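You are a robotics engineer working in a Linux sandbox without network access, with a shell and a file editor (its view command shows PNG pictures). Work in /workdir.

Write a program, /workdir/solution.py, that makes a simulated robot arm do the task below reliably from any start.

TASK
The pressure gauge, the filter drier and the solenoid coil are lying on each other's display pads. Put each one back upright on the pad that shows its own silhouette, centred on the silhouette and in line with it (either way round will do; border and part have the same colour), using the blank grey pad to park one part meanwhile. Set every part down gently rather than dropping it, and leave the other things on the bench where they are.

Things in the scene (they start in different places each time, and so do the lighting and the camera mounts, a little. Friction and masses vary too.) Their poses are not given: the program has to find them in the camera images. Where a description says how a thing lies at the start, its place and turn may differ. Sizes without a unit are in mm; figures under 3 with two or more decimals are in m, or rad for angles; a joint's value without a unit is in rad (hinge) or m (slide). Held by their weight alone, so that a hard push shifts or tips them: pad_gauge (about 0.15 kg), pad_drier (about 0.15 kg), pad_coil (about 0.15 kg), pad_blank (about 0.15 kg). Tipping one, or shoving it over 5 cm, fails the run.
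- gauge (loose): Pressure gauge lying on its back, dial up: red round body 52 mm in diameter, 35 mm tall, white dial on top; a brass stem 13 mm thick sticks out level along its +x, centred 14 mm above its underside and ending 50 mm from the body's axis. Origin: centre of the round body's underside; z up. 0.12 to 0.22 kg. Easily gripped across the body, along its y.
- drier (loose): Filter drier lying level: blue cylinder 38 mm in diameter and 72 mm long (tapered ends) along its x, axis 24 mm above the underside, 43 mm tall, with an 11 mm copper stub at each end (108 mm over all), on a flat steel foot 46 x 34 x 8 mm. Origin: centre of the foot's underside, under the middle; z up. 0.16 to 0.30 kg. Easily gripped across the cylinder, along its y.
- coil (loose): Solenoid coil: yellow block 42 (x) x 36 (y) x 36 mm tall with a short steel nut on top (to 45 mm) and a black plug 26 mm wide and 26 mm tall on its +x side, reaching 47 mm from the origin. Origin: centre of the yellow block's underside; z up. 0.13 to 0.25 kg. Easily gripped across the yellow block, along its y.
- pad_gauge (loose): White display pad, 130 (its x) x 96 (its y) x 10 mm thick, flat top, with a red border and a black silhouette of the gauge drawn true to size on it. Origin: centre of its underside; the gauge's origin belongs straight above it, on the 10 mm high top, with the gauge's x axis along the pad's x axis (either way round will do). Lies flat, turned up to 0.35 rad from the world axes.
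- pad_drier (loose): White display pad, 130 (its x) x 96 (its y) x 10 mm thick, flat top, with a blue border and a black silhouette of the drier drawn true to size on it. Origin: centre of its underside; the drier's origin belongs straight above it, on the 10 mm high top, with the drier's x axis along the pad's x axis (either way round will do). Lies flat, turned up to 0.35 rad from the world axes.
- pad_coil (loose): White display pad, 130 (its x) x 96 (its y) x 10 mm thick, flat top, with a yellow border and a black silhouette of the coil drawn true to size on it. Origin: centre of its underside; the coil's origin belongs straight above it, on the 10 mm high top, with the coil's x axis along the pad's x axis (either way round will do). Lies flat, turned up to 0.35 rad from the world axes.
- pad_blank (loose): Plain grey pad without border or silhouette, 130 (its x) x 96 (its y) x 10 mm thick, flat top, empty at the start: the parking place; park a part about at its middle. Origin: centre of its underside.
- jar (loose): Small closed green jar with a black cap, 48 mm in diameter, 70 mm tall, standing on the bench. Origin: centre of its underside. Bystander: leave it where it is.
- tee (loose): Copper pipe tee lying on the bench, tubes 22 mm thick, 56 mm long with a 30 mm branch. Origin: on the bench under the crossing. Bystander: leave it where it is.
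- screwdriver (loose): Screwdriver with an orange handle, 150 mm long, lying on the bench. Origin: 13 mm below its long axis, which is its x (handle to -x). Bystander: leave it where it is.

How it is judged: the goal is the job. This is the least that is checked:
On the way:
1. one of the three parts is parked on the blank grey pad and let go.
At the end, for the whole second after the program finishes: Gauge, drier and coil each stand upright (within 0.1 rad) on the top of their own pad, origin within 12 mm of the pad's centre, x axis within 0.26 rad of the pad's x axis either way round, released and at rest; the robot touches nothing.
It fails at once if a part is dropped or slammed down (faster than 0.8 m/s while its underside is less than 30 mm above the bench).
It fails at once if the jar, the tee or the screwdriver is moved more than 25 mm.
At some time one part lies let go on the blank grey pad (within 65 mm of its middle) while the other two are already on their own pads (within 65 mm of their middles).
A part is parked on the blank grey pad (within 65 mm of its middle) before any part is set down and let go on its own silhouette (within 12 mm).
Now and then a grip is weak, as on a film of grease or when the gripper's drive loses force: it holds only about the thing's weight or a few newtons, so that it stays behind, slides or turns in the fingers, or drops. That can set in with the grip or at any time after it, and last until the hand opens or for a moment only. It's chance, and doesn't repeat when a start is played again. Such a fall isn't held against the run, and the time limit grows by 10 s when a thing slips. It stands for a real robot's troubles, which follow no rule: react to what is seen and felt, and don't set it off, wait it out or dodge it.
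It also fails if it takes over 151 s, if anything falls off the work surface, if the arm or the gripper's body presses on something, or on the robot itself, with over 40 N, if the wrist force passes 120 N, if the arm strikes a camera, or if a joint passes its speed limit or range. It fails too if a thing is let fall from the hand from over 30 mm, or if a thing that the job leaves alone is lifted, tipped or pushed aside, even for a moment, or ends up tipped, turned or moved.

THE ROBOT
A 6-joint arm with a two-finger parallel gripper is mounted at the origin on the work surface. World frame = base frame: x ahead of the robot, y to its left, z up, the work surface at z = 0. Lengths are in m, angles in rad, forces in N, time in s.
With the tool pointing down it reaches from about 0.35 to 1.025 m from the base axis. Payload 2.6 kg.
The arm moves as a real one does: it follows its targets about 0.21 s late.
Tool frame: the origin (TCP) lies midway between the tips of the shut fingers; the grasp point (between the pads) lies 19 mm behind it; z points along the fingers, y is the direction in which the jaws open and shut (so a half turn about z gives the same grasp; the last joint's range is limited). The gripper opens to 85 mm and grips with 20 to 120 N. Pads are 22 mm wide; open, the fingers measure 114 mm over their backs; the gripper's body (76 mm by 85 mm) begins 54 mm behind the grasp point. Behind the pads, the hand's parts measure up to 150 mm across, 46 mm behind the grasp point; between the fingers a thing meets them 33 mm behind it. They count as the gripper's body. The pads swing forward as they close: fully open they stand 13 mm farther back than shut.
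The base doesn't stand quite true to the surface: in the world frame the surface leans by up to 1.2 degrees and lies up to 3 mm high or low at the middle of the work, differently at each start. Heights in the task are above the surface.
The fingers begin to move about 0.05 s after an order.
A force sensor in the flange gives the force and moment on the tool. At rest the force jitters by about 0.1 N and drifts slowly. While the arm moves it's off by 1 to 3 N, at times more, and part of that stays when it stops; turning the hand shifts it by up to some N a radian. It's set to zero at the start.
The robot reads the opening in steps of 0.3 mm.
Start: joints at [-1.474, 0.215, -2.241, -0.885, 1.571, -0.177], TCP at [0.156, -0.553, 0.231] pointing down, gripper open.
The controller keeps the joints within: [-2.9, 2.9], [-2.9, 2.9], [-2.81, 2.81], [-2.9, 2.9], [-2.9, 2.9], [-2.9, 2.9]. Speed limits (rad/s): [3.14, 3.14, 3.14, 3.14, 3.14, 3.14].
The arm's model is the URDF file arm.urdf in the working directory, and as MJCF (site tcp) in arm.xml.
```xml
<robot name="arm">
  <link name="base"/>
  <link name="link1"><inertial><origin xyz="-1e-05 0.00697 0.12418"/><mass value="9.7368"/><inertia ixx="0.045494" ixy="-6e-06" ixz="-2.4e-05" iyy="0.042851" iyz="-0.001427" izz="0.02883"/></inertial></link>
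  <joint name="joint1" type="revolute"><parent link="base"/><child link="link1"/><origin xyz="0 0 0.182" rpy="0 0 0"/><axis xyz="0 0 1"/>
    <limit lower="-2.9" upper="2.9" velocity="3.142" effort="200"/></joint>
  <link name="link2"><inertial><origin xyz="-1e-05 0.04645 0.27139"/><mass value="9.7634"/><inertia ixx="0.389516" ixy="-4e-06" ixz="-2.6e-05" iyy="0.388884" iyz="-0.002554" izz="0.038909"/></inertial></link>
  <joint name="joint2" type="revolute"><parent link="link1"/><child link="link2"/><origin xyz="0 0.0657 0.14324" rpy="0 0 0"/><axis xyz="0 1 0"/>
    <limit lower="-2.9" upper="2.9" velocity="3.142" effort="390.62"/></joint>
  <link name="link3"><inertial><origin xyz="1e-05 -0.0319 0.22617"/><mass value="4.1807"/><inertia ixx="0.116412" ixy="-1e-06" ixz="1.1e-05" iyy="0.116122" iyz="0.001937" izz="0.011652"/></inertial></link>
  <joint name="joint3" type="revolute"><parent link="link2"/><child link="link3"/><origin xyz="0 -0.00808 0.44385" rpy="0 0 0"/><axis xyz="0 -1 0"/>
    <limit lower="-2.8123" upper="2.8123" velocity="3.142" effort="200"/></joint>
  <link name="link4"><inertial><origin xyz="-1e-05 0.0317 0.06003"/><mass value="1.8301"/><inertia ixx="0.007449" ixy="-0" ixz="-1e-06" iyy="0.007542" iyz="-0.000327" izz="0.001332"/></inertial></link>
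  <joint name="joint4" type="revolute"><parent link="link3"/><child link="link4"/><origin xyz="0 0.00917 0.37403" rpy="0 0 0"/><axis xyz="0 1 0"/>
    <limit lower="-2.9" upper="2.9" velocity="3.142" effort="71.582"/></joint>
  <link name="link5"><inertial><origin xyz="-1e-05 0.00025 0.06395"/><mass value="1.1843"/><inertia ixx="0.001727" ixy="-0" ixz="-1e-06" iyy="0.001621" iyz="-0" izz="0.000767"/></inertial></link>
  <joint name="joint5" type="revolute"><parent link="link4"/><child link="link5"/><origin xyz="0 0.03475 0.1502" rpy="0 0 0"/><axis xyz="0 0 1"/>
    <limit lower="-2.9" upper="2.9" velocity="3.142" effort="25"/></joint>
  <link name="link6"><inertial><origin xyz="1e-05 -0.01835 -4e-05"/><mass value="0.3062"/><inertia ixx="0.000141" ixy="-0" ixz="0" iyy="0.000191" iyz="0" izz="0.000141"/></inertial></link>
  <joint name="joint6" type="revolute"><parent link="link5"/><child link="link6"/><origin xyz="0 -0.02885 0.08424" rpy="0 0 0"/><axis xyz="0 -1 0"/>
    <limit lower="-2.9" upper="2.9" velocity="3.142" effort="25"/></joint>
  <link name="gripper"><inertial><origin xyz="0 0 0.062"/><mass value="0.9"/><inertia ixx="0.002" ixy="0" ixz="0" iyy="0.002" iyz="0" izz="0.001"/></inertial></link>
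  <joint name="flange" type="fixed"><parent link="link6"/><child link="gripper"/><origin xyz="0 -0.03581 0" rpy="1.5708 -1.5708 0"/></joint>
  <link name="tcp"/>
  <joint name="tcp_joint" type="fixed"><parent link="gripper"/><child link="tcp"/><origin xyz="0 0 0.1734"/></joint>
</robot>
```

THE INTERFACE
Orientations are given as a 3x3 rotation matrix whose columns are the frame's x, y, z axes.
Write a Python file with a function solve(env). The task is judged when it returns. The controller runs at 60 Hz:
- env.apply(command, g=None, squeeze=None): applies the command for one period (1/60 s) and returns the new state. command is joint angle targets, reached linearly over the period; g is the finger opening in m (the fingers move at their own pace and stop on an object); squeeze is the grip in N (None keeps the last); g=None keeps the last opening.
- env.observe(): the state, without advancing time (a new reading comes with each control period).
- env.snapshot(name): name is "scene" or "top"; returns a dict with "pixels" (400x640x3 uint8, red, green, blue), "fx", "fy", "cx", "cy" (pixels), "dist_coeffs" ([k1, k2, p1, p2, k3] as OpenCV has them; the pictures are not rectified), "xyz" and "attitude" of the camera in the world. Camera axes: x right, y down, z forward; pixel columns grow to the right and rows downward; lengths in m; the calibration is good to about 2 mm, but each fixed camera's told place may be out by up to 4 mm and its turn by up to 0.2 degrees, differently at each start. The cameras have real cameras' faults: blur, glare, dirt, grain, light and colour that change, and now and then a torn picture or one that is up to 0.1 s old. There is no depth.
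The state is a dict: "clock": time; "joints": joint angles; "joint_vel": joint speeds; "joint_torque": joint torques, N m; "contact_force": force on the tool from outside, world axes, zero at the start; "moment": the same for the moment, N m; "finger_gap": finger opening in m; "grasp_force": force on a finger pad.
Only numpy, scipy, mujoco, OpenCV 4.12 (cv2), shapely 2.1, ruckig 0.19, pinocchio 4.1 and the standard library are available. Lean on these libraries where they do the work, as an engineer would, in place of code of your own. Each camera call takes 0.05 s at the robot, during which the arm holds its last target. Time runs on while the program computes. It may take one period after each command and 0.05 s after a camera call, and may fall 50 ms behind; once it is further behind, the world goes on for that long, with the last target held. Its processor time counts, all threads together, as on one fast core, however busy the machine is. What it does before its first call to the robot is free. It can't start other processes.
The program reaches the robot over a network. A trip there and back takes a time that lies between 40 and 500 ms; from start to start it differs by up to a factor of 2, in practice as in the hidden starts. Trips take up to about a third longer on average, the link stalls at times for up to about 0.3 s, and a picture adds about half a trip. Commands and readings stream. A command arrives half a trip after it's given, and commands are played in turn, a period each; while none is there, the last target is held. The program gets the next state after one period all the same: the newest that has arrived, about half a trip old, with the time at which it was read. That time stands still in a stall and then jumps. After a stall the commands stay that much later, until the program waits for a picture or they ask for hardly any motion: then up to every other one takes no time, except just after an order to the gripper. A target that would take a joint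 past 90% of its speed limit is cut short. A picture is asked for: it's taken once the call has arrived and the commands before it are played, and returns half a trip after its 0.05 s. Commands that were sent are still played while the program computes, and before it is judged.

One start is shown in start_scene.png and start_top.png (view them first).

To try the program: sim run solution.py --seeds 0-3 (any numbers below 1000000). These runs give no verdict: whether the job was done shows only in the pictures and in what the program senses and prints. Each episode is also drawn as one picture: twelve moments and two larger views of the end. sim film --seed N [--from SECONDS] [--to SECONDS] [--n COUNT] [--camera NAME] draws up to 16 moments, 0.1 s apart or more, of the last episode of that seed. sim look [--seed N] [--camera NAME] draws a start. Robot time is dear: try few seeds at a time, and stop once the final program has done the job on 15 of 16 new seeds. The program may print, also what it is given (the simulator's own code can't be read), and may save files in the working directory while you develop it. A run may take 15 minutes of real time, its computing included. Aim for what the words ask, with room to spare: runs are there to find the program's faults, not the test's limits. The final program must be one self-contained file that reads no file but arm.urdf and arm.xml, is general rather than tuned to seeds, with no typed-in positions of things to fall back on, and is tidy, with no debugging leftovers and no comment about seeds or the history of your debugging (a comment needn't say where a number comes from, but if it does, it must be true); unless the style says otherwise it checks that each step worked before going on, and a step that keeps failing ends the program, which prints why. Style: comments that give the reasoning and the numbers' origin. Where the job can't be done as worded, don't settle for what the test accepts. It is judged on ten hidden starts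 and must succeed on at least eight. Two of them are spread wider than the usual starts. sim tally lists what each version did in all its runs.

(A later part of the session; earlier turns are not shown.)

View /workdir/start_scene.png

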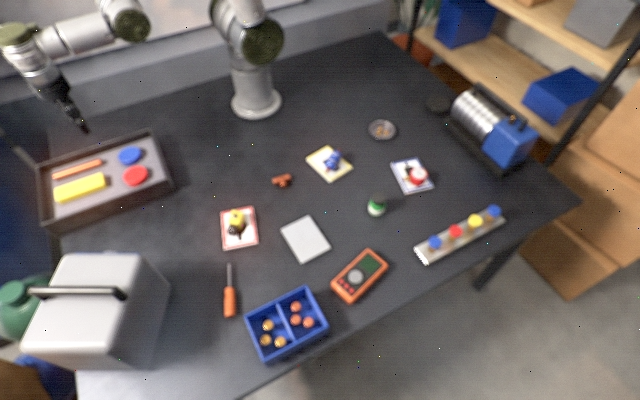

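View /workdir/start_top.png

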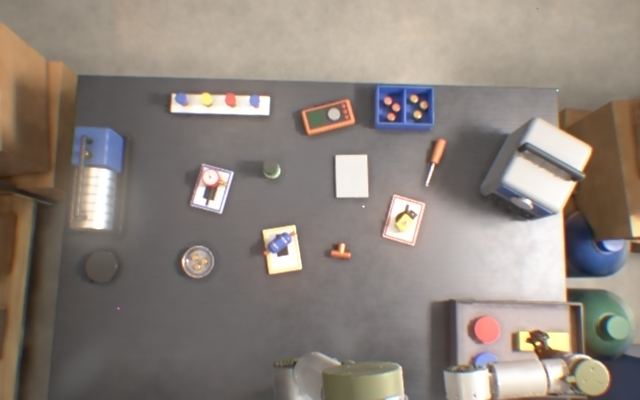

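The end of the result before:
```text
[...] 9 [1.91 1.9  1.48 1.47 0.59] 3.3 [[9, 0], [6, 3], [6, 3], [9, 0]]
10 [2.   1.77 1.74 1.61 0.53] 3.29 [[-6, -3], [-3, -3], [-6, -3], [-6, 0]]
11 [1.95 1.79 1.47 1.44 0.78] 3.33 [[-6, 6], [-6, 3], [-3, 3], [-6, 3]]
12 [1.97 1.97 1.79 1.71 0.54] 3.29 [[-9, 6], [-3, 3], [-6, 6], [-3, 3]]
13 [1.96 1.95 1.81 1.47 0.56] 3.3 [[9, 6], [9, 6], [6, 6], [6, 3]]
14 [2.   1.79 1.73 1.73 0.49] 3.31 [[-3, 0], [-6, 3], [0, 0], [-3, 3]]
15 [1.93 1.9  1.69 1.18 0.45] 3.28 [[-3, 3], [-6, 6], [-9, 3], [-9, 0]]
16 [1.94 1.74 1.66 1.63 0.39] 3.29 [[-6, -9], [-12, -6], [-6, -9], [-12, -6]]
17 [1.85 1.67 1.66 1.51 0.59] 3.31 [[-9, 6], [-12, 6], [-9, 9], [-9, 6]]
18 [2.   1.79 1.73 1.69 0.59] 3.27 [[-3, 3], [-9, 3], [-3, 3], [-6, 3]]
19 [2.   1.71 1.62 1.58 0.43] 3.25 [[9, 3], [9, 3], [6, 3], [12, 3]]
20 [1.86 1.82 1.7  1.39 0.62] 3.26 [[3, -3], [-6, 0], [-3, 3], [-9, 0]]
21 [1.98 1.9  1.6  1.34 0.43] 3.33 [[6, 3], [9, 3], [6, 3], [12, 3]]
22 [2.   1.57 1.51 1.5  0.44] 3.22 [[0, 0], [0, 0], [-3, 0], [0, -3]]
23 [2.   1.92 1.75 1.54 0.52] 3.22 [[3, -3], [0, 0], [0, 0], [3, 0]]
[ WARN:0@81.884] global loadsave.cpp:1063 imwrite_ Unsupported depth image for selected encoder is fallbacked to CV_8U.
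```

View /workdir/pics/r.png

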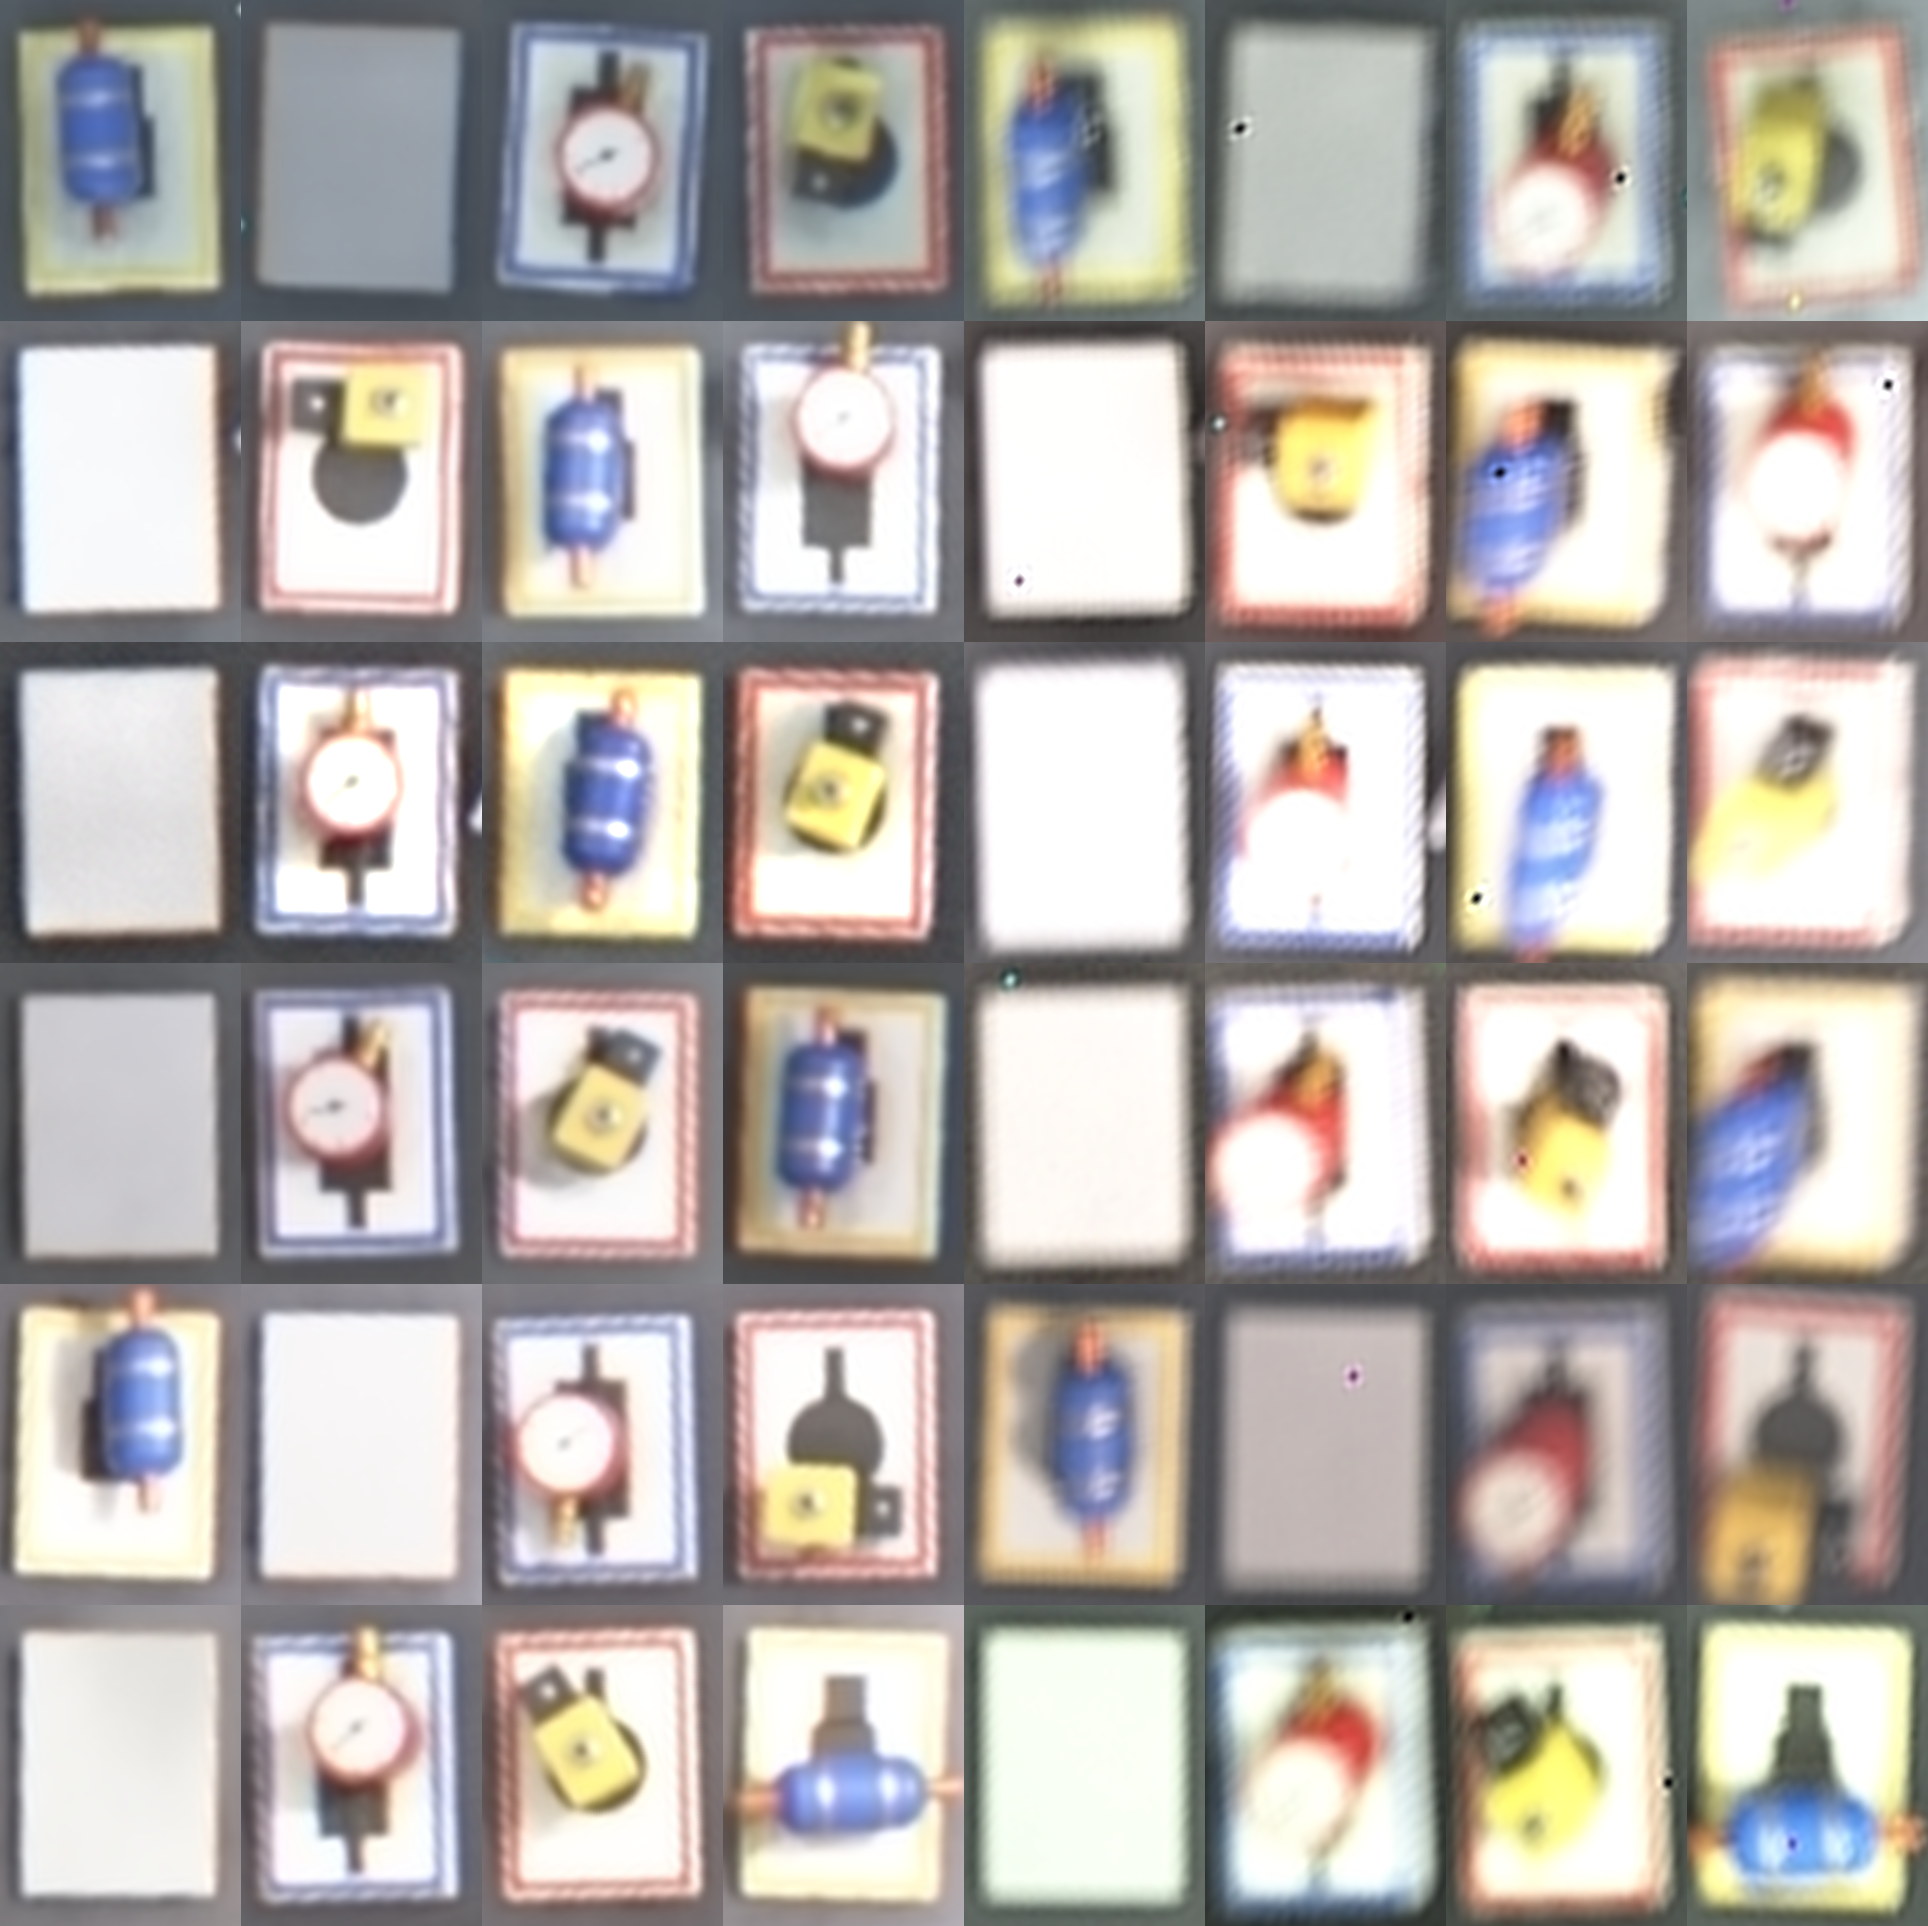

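```bash
cd /workdir; cat > dev/probe.py <<'E'
import sys; sys.path.insert(0,'/workdir/dev')
import numpy as np, mujoco, pickle, cv2
m=mujoco.MjModel.from_xml_path('arm.xml'); d=mujoco.MjData(m)
def fk(q):
    d.qpos[:]=q; mujoco.mj_kinematics(m,d); mujoco.mj_comPos(m,d); return d.site_xpos[0].copy(), d.site_xmat[0].reshape(3,3).copy()
def ik(p,yaw,q):
    q=q.copy(); c,s=np.cos(yaw),np.sin(yaw); Rt=np.array([[c,s,0],[s,-c,0],[0,0,-1.]])
    for i in range(20):
        x,R=fk(q); e=np.r_[p-x,cv2.Rodrigues(Rt@R.T)[0].ravel()]
        if abs(e).max()<1e-6: break
        J=np.zeros((6,6)); mujoco.mj_jacSite(m,d,J[:3],J[3:],0); q+=np.linalg.solve(J,e)
    return q
def solve(env):
    s=env.observe(); q=s['joints'].copy(); p,R=fk(q); print(p,R); yaw=np.arctan2(R[1,0],R[0,0]); log=[]
    cur=np.r_[p,yaw]
    def step(x,g=None,sq=None):
        nonlocal q,s
        q=ik(x[:3],x[3],q); s=env.apply(q,g,sq); log.append(np.r_[s['clock'],x,fk(s['joints'])[0],s['contact_force'],s['finger_gap'],s['grasp_force'],q,s['joints']])
    def move(x,T,g=None):
        nonlocal cur
        for t in np.linspace(0,1,int(T*60))[1:]: step(cur+(x-cur)*(10*t**3-15*t**4+6*t**5),g)
        cur=x.copy()
    def wait(T,g=None):
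        for i in range(int(T*60)): step(cur,g)
    move(np.array([.42,-.1,.15,yaw+1.2]),2); wait(1.5); 
    move(np.array([.40,-.1,.025,yaw+1.2]),1.2); wait(1.5,0.0); f0=s['contact_force'][2]
    while s['contact_force'][2]-f0<4 and cur[2]>-.02:
        cur[2]-=.01/60; step(cur)
    wait(1); move(cur+[0,0,.02,0],.6); wait(1,0.085); move(cur+[0,0,.1,0],1); wait(1)
    np.save('/workdir/data/probe.npy',np.array(log)); print(q)
E
sim run dev/probe.py --seeds 3; python - <<'E'
import numpy as np
np.set_printoptions(precision=1,suppress=True,linewidth=200)
L=np.load('data/probe.npy')
for i in list(range(0,len(L),8)): r=L[i]; print(i,'%.2f'%r[0],r[1:4]*1e3,(r[5:8]-r[1:4])*1e3,r[8:11],'%.1f %.1f'%(r[11]*1e3,r[12]))
E
```

```text
seed 3: ran (15.52 s)
  peaks (forces smoothed over 0.04 s; joint_speed as a share of its limit): {'wrist_N': 45.37, 'joint_speed': 0.37}
  printed:
    [ 0.15579147 -0.54925159  0.22752075] [[ 2.71572332e-01 -9.62417608e-01 -9.04103973e-04]
     [-9.62364268e-01 -2.71566970e-01  1.03148381e-02]
     [-1.01727066e-02 -1.93114728e-03 -9.99946392e-01]]
    [-0.49380864  0.46955498 -2.7675378  -1.66629788  1.57079294 -0.39804995]
seed 3 drawn, picture: /workdir/pics/film_25_3.png
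1 run
0 0.00 [ 155.8 -549.2  227.5] [-0. -0.  0.] [0. 0. 0.] 85.3 0.0
8 0.11 [ 156.8 -547.5  227.2] [-1.1 -1.7  0.3] [-0.1 -0.  -0. ] 85.3 0.0
16 0.25 [ 161.9 -538.8  225.7] [ -6.2 -10.4   2. ] [-0.7  0.2  0. ] 85.3 0.0
24 0.38 [ 173.2 -519.6  222.4] [-17.1 -26.7   3.9] [-0.5 -0.3 -1. ] 85.3 0.0
32 0.52 [ 191.3 -488.9  217.1] [-29.7 -48.8   8.1] [-1.4 -2.4 -0.5] 85.3 0.0
40 0.65 [ 215.7 -447.4  209.9] [-42.4 -71.7  12.3] [-0.4 -1.  -0.1] 85.3 0.0
48 0.78 [ 245.1 -397.4  201.3] [-55.2 -94.7  16.5] [-1.3 -1.5 -1.8] 85.3 0.0
56 0.92 [ 277.5 -342.3  191.8] [ -62.2 -108.5   19.1] [-1.1  0.8 -1.3] 85.3 0.0
64 1.05 [ 310.7 -285.9  182.1] [ -66.1 -117.2   20.9] [-1.3  0.5 -2.8] 85.3 0.0
72 1.18 [ 342.2 -232.3  172.8] [ -67.4 -121.2   21.8] [-0.8 -0.3 -0.5] 85.3 0.0
80 1.31 [ 369.9 -185.2  164.7] [ -62.2 -113.8   21.7] [-1.  -0.1 -0.7] 85.3 0.0
88 1.45 [ 392.1 -147.5  158.2] [-50.7 -95.9  20.4] [ 0.3 -0.  -0.3] 85.3 0.0
96 1.58 [ 407.6 -121.1  153.6] [-39.  -75.3  17. ] [-3.  -0.1  0.5] 85.3 0.0
104 1.71 [ 416.4 -106.1  151.1] [-27.9 -53.3  12.9] [-0.4 -0.   0.5] 85.3 0.0
112 1.84 [ 419.7 -100.5  150.1] [-17.7 -28.4   7.2] [-1.5 -1.5 -0.8] 85.3 0.0
120 1.98 [ 420. -100.  150.] [ -8.1 -11.3   4.4] [-1.5 -0.4 -0.5] 85.3 0.0
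128 2.11 [ 420. -100.  150.] [-2.9 -3.5  2.4] [-3.   0.2 -0.6] 85.3 0.0
136 2.25 [ 420. -100.  150.] [-1.  -1.1  1. ] [-2.8  0.4 -0.8] 85.3 0.0
144 2.38 [ 420. -100.  150.] [-0.5 -0.5  0.4] [-3.   0.1 -0.6] 85.3 0.0
152 2.51 [ 420. -100.  150.] [-0.2 -0.3  0.1] [-2.7 -0.4 -1. ] 85.3 0.0
160 2.64 [ 420. -100.  150.] [-0.1 -0.2  0.1] [-2.7 -0.3 -0.7] 85.3 0.0
168 2.78 [ 420. -100.  150.] [-0.1 -0.1  0. ] [-2.9 -0.2 -0.9] 85.3 0.0
176 2.92 [ 420. -100.  150.] [-0. -0. -0.] [-2.7 -0.2 -1. ] 85.3 0.0
184 3.05 [ 420. -100.  150.] [0. 0. 0.] [-2.8 -0.2 -0.8] 85.3 0.0
192 3.18 [ 420. -100.  150.] [0. 0. 0.] [-2.4 -0.5 -0.7] 85.3 0.0
200 3.32 [ 420. -100.  150.] [0. 0. 0.] [-2.6 -0.3 -0.8] 85.3 0.0
208 3.44 [ 420. -100.  150.] [ 0.  0. -0.] [-2.8 -0.6 -0.7] 85.3 0.0
216 3.58 [ 419.8 -100.   148.5] [0.2 0.  1.5] [-2.8 -0.5 -0.8] 85.3 0.0
224 3.72 [ 418.4 -100.   140.1] [ 1.7 -0.  10. ] [-3.  -0.2 -0.5] 85.3 0.0
232 3.84 [ 415.7 -100.   122.9] [ 6.1 -0.7 26.4] [-3.   0.3 -0.4] 85.3 0.0
240 3.98 [ 411.8 -100.    99. ] [10.8 -1.2 43.5] [-2.3 -0.   0.6] 85.3 0.0
248 4.12 [ 407.6 -100.    72.8] [13.2 -0.4 52.7] [-1.6 -0.4  0.2] 85.3 0.0
256 4.25 [ 403.9 -100.    49.5] [14.  -0.4 53. ] [-1.8 -0.4 -0.4] 85.3 0.0
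264 4.38 [ 401.3 -100.    33.4] [12.7 -0.4 44.9] [-2.2 -0.6 -0.2] 85.3 0.0
272 4.51 [ 400.2 -100.    26. ] [ 9.6 -0.2 28.3] [-2.4  0.5 -1.3] 85.3 0.0
280 4.64 [ 400. -100.   25.] [ 5.1  0.8 11.5] [-3.2  1.1 -1.1] 85.3 0.0
288 4.78 [ 400. -100.   25.] [1.8 1.8 1.8] [-2.6 -0.3 -1. ] 84.0 0.0
296 4.91 [ 400. -100.   25.] [1.6 1.1 0.2] [-2.8  0.8 -0.6] 67.3 0.0
304 5.05 [ 400. -100.   25.] [ 1.8 -0.   0.5] [-2.3  0.1 -1. ] 46.4 0.0
312 5.17 [ 400. -100.   25.] [ 1.8 -0.6  0.5] [-2.3  0.  -1. ] 26.7 0.0
320 5.32 [ 400. -100.   25.] [ 1.4 -0.7  0.4] [-2.  -0.  -0.5] 4.5 0.0
328 5.45 [ 400. -100.   25.] [ 0.7 -0.4  0.2] [-1.8  0.1 -0.6] 0.0 0.0
336 5.58 [ 400. -100.   25.] [ 0.3 -0.2  0.1] [-1.7  0.1 -0.8] 0.0 0.0
344 5.71 [ 400. -100.   25.] [ 0.2 -0.1  0. ] [-1.7  0.2 -0.6] 0.0 0.0
352 5.85 [ 400. -100.   25.] [ 0.1 -0.1  0. ] [-1.5  0.2 -1. ] 0.0 0.0
360 5.98 [ 400. -100.   25.] [ 0.  -0.1  0. ] [-1.6  0.2 -0.6] 0.0 0.0
368 6.11 [ 400. -100.   25.] [ 0. -0.  0.] [-1.7  0.1 -0.6] 0.0 0.0
376 6.24 [ 400.  -100.    23.8] [ 0.  -0.   1.2] [-1.6  0.  -0.6] 0.0 0.0
384 6.38 [ 400.  -100.    22.5] [-0.  -0.   2.4] [-1.7  0.4 -0.9] 0.0 0.0
392 6.52 [ 400.  -100.    21.2] [-0.5  0.2  2.7] [-2.3  0.1 -0.4] 0.0 0.0
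400 6.65 [ 400.  -100.    19.8] [-1.1  0.6  2.7] [-1.9  0.8 -0. ] 0.0 0.0
408 6.78 [ 400.  -100.    18.5] [-1.8  0.9  2.6] [-2.   0.1 -0.1] 0.0 0.0
416 6.91 [ 400.  -100.    17.2] [-1.2  0.6  2.8] [-2.4  0.1 -0.3] 0.0 0.0
424 7.04 [ 400.  -100.    15.8] [-0.5  0.3  2.8] [-2.6 -0.7 -0.4] 0.0 0.0
432 7.18 [ 400.  -100.    14.5] [-0.3  0.1  2.8] [-2.3 -0.1 -0.5] 0.0 0.0
440 7.31 [ 400.  -100.    13.2] [-0.1  0.   2.9] [-2.6 -0.6 -1. ] 0.0 0.0
448 7.45 [ 400.  -100.    11.8] [-0.  -0.   2.8] [-2.8 -0.  -0.5] 0.0 0.0
456 7.58 [ 400.  -100.    10.5] [-0.  -0.   3.1] [-2.3 -0.4 -0.8] 0.0 0.0
464 7.72 [ 400.  -100.     9.2] [ 0.  -0.   3.4] [-2.4 -0.4 -0.4] 0.0 0.0
472 7.84 [ 400.  -100.     7.8] [ 0.  -0.1  3.6] [-2.4 -0.2 -0.6] 0.0 0.0
480 7.98 [ 400.  -100.     6.5] [ 0.  -0.   3.5] [-2.5  0.  -0.6] 0.0 0.0
488 8.12 [ 400.  -100.     5.2] [ 0.  -0.   3.5] [-2.3 -0.6 -0.3] 0.0 0.0
496 8.25 [ 400.  -100.     3.8] [-0.  -0.   3.5] [-2.4 -0.  -0.9] 0.0 0.0
504 8.38 [ 400.  -100.     2.5] [ 0.  -0.   3.5] [-2.4 -0.5 -0.3] 0.0 0.0
512 8.51 [ 400.  -100.     1.2] [ 0.  -0.   3.6] [-2.4 -0.5 -0.9] 0.0 0.0
520 8.64 [ 400.  -100.    -0.2] [ 0.  -0.   3.6] [-2.6  0.3 -0.9] 0.0 0.0
528 8.78 [ 400.  -100.    -1.5] [ 0.  -0.   3.5] [-2.6  0.6 -0.6] 0.0 0.0
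536 8.92 [ 400.  -100.    -2.8] [ 0.  -0.1  3.5] [-2.6  0.3 -0.7] 0.0 0.0
544 9.04 [ 400.  -100.    -4.2] [-0.  -0.   3.6] [-2.3  0.6 -0.7] 0.0 0.0
552 9.18 [ 400.  -100.    -5.5] [ 0.  -0.   3.6] [-2.4  0.1 -0.4] 0.0 0.0
560 9.32 [ 400.  -100.    -6.8] [-0.  -0.   3.5] [-2.8 -0.1 -0.6] 0.0 0.0
568 9.45 [ 400.  -100.    -8.2] [ 0.  -0.   3.5] [-2.9 -0.3 -0.3] 0.0 0.0
576 9.57 [ 400.  -100.    -9.3] [ 0.  -0.   3.7] [-4.3  1.   5.3] 0.0 2.9
584 9.71 [ 400.  -100.    -9.3] [ 0.1 -0.1  3.5] [-11.3   3.8  20.2] 0.0 10.3
592 9.84 [ 400.  -100.    -9.3] [ 0.1 -0.1  3.5] [-16.7   6.4  33.7] 0.0 17.1
600 9.98 [ 400.  -100.    -9.3] [ 0.1 -0.1  3.4] [-19.1   7.2  39.4] 0.0 19.9
608 10.12 [ 400.  -100.    -9.3] [ 0.1 -0.1  3.4] [-19.7   7.7  40.3] 0.0 20.5
616 10.24 [ 400.  -100.    -9.3] [ 0.1 -0.1  3.4] [-19.5   7.7  40.8] 0.0 20.7
624 10.38 [ 400.  -100.    -9.3] [ 0.1 -0.1  3.4] [-20.    7.7  41. ] 0.0 20.7
632 10.52 [ 400.  -100.    -9.3] [ 0.1 -0.1  3.4] [-19.9   7.6  40.9] 0.0 20.7
640 10.64 [ 400.  -100.    -8.9] [ 0.1 -0.1  3. ] [-20.1   7.7  40.8] 0.0 20.7
648 10.78 [ 400.  -100.    -3.9] [ 0.1 -0.1 -1.9] [-19.9   7.8  40.9] 0.0 20.7
656 10.91 [ 400.  -100.     4.3] [  0.1  -0.1 -10.2] [-19.7   7.8  40.7] 0.0 20.6
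664 11.05 [ 400.  -100.     9.9] [  0.8  -0.4 -15.1] [-2.3  0.7 -1.2] 0.0 0.0
672 11.18 [ 400.  -100.    10.7] [ 1.6 -0.8 -9.5] [-2.3  0.6 -1.4] 0.0 0.0
680 11.31 [ 400.  -100.    10.7] [ 1.2 -0.6 -3.1] [-2.2  0.1 -1.5] 0.0 0.0
688 11.44 [ 400.  -100.    10.7] [ 0.7 -0.3 -0.8] [-2.7  0.3 -1.4] 14.5 0.0
696 11.58 [ 400.  -100.    10.7] [ 0.3 -0.1 -0.3] [-3.   0.3 -1.2] 35.7 0.0
704 11.71 [ 400.  -100.    10.7] [ 0.1 -0.1 -0.2] [-2.8  0.5 -1.1] 54.4 0.0
712 11.85 [ 400.  -100.    10.7] [ 0.  -0.  -0.1] [-2.7 -0.  -1.5] 74.7 0.0
720 11.97 [ 400.  -100.    10.7] [ 0. -0. -0.] [-2.6  0.1 -1.5] 85.0 0.0
728 12.11 [ 400.  -100.    10.7] [-0. -0. -0.] [-2.6  0.2 -1.2] 85.0 0.0
736 12.25 [ 400.  -100.    11.6] [ 0.  -0.  -0.9] [-2.4  0.  -1.5] 85.0 0.0
744 12.38 [ 400.  -100.    19.7] [-0.  -0.  -9.1] [-2.6  0.2 -1.3] 85.0 0.0
752 12.51 [ 400.  -100.    37.8] [ -0.4   0.2 -26. ] [-3.   0.5 -1.8] 85.0 0.0
760 12.65 [ 400.  -100.    62.3] [ -0.8   0.3 -42.1] [-2.3 -0.7 -1.4] 85.0 0.0
768 12.78 [ 400.  -100.    86.2] [ -0.7   0.3 -49.6] [-2.9  0.4 -1.1] 85.0 0.0
776 12.91 [ 400.  -100.   103.2] [ -0.4   0.1 -45.4] [-0.9  0.2 -1.6] 85.0 0.0
784 13.05 [ 400.  -100.   110.1] [  0.1  -0.1 -27.6] [-2.1  0.1 -0.7] 85.0 0.0
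792 13.18 [ 400.  -100.   110.7] [  0.5  -0.2 -11.3] [-1.7  0.2 -0.2] 85.0 0.0
800 13.31 [ 400.  -100.   110.7] [-0.7  0.4 -2.9] [-2.9  0.2 -0.3] 85.0 0.0
808 13.44 [ 400.  -100.   110.7] [-2.  1. -1.] [-2.1  0.1 -1.1] 85.0 0.0
816 13.58 [ 400.  -100.   110.7] [-2.6  1.4 -1.3] [-2.5  0.4 -1.7] 85.0 0.0
824 13.71 [ 400.  -100.   110.7] [-1.4  0.7 -0.9] [-2.1  0.2 -0.9] 85.0 0.0
832 13.84 [ 400.  -100.   110.7] [-0.8  0.3 -0.5] [-2.4  0.1 -0.7] 85.0 0.0
840 13.98 [ 400.  -100.   110.7] [-0.4  0.1 -0.3] [-2.7  0.4 -0.6] 85.0 0.0
848 14.12 [ 400.  -100.   110.7] [-0.2  0.  -0.1] [-2.4  0.7 -0.6] 85.0 0.0
```

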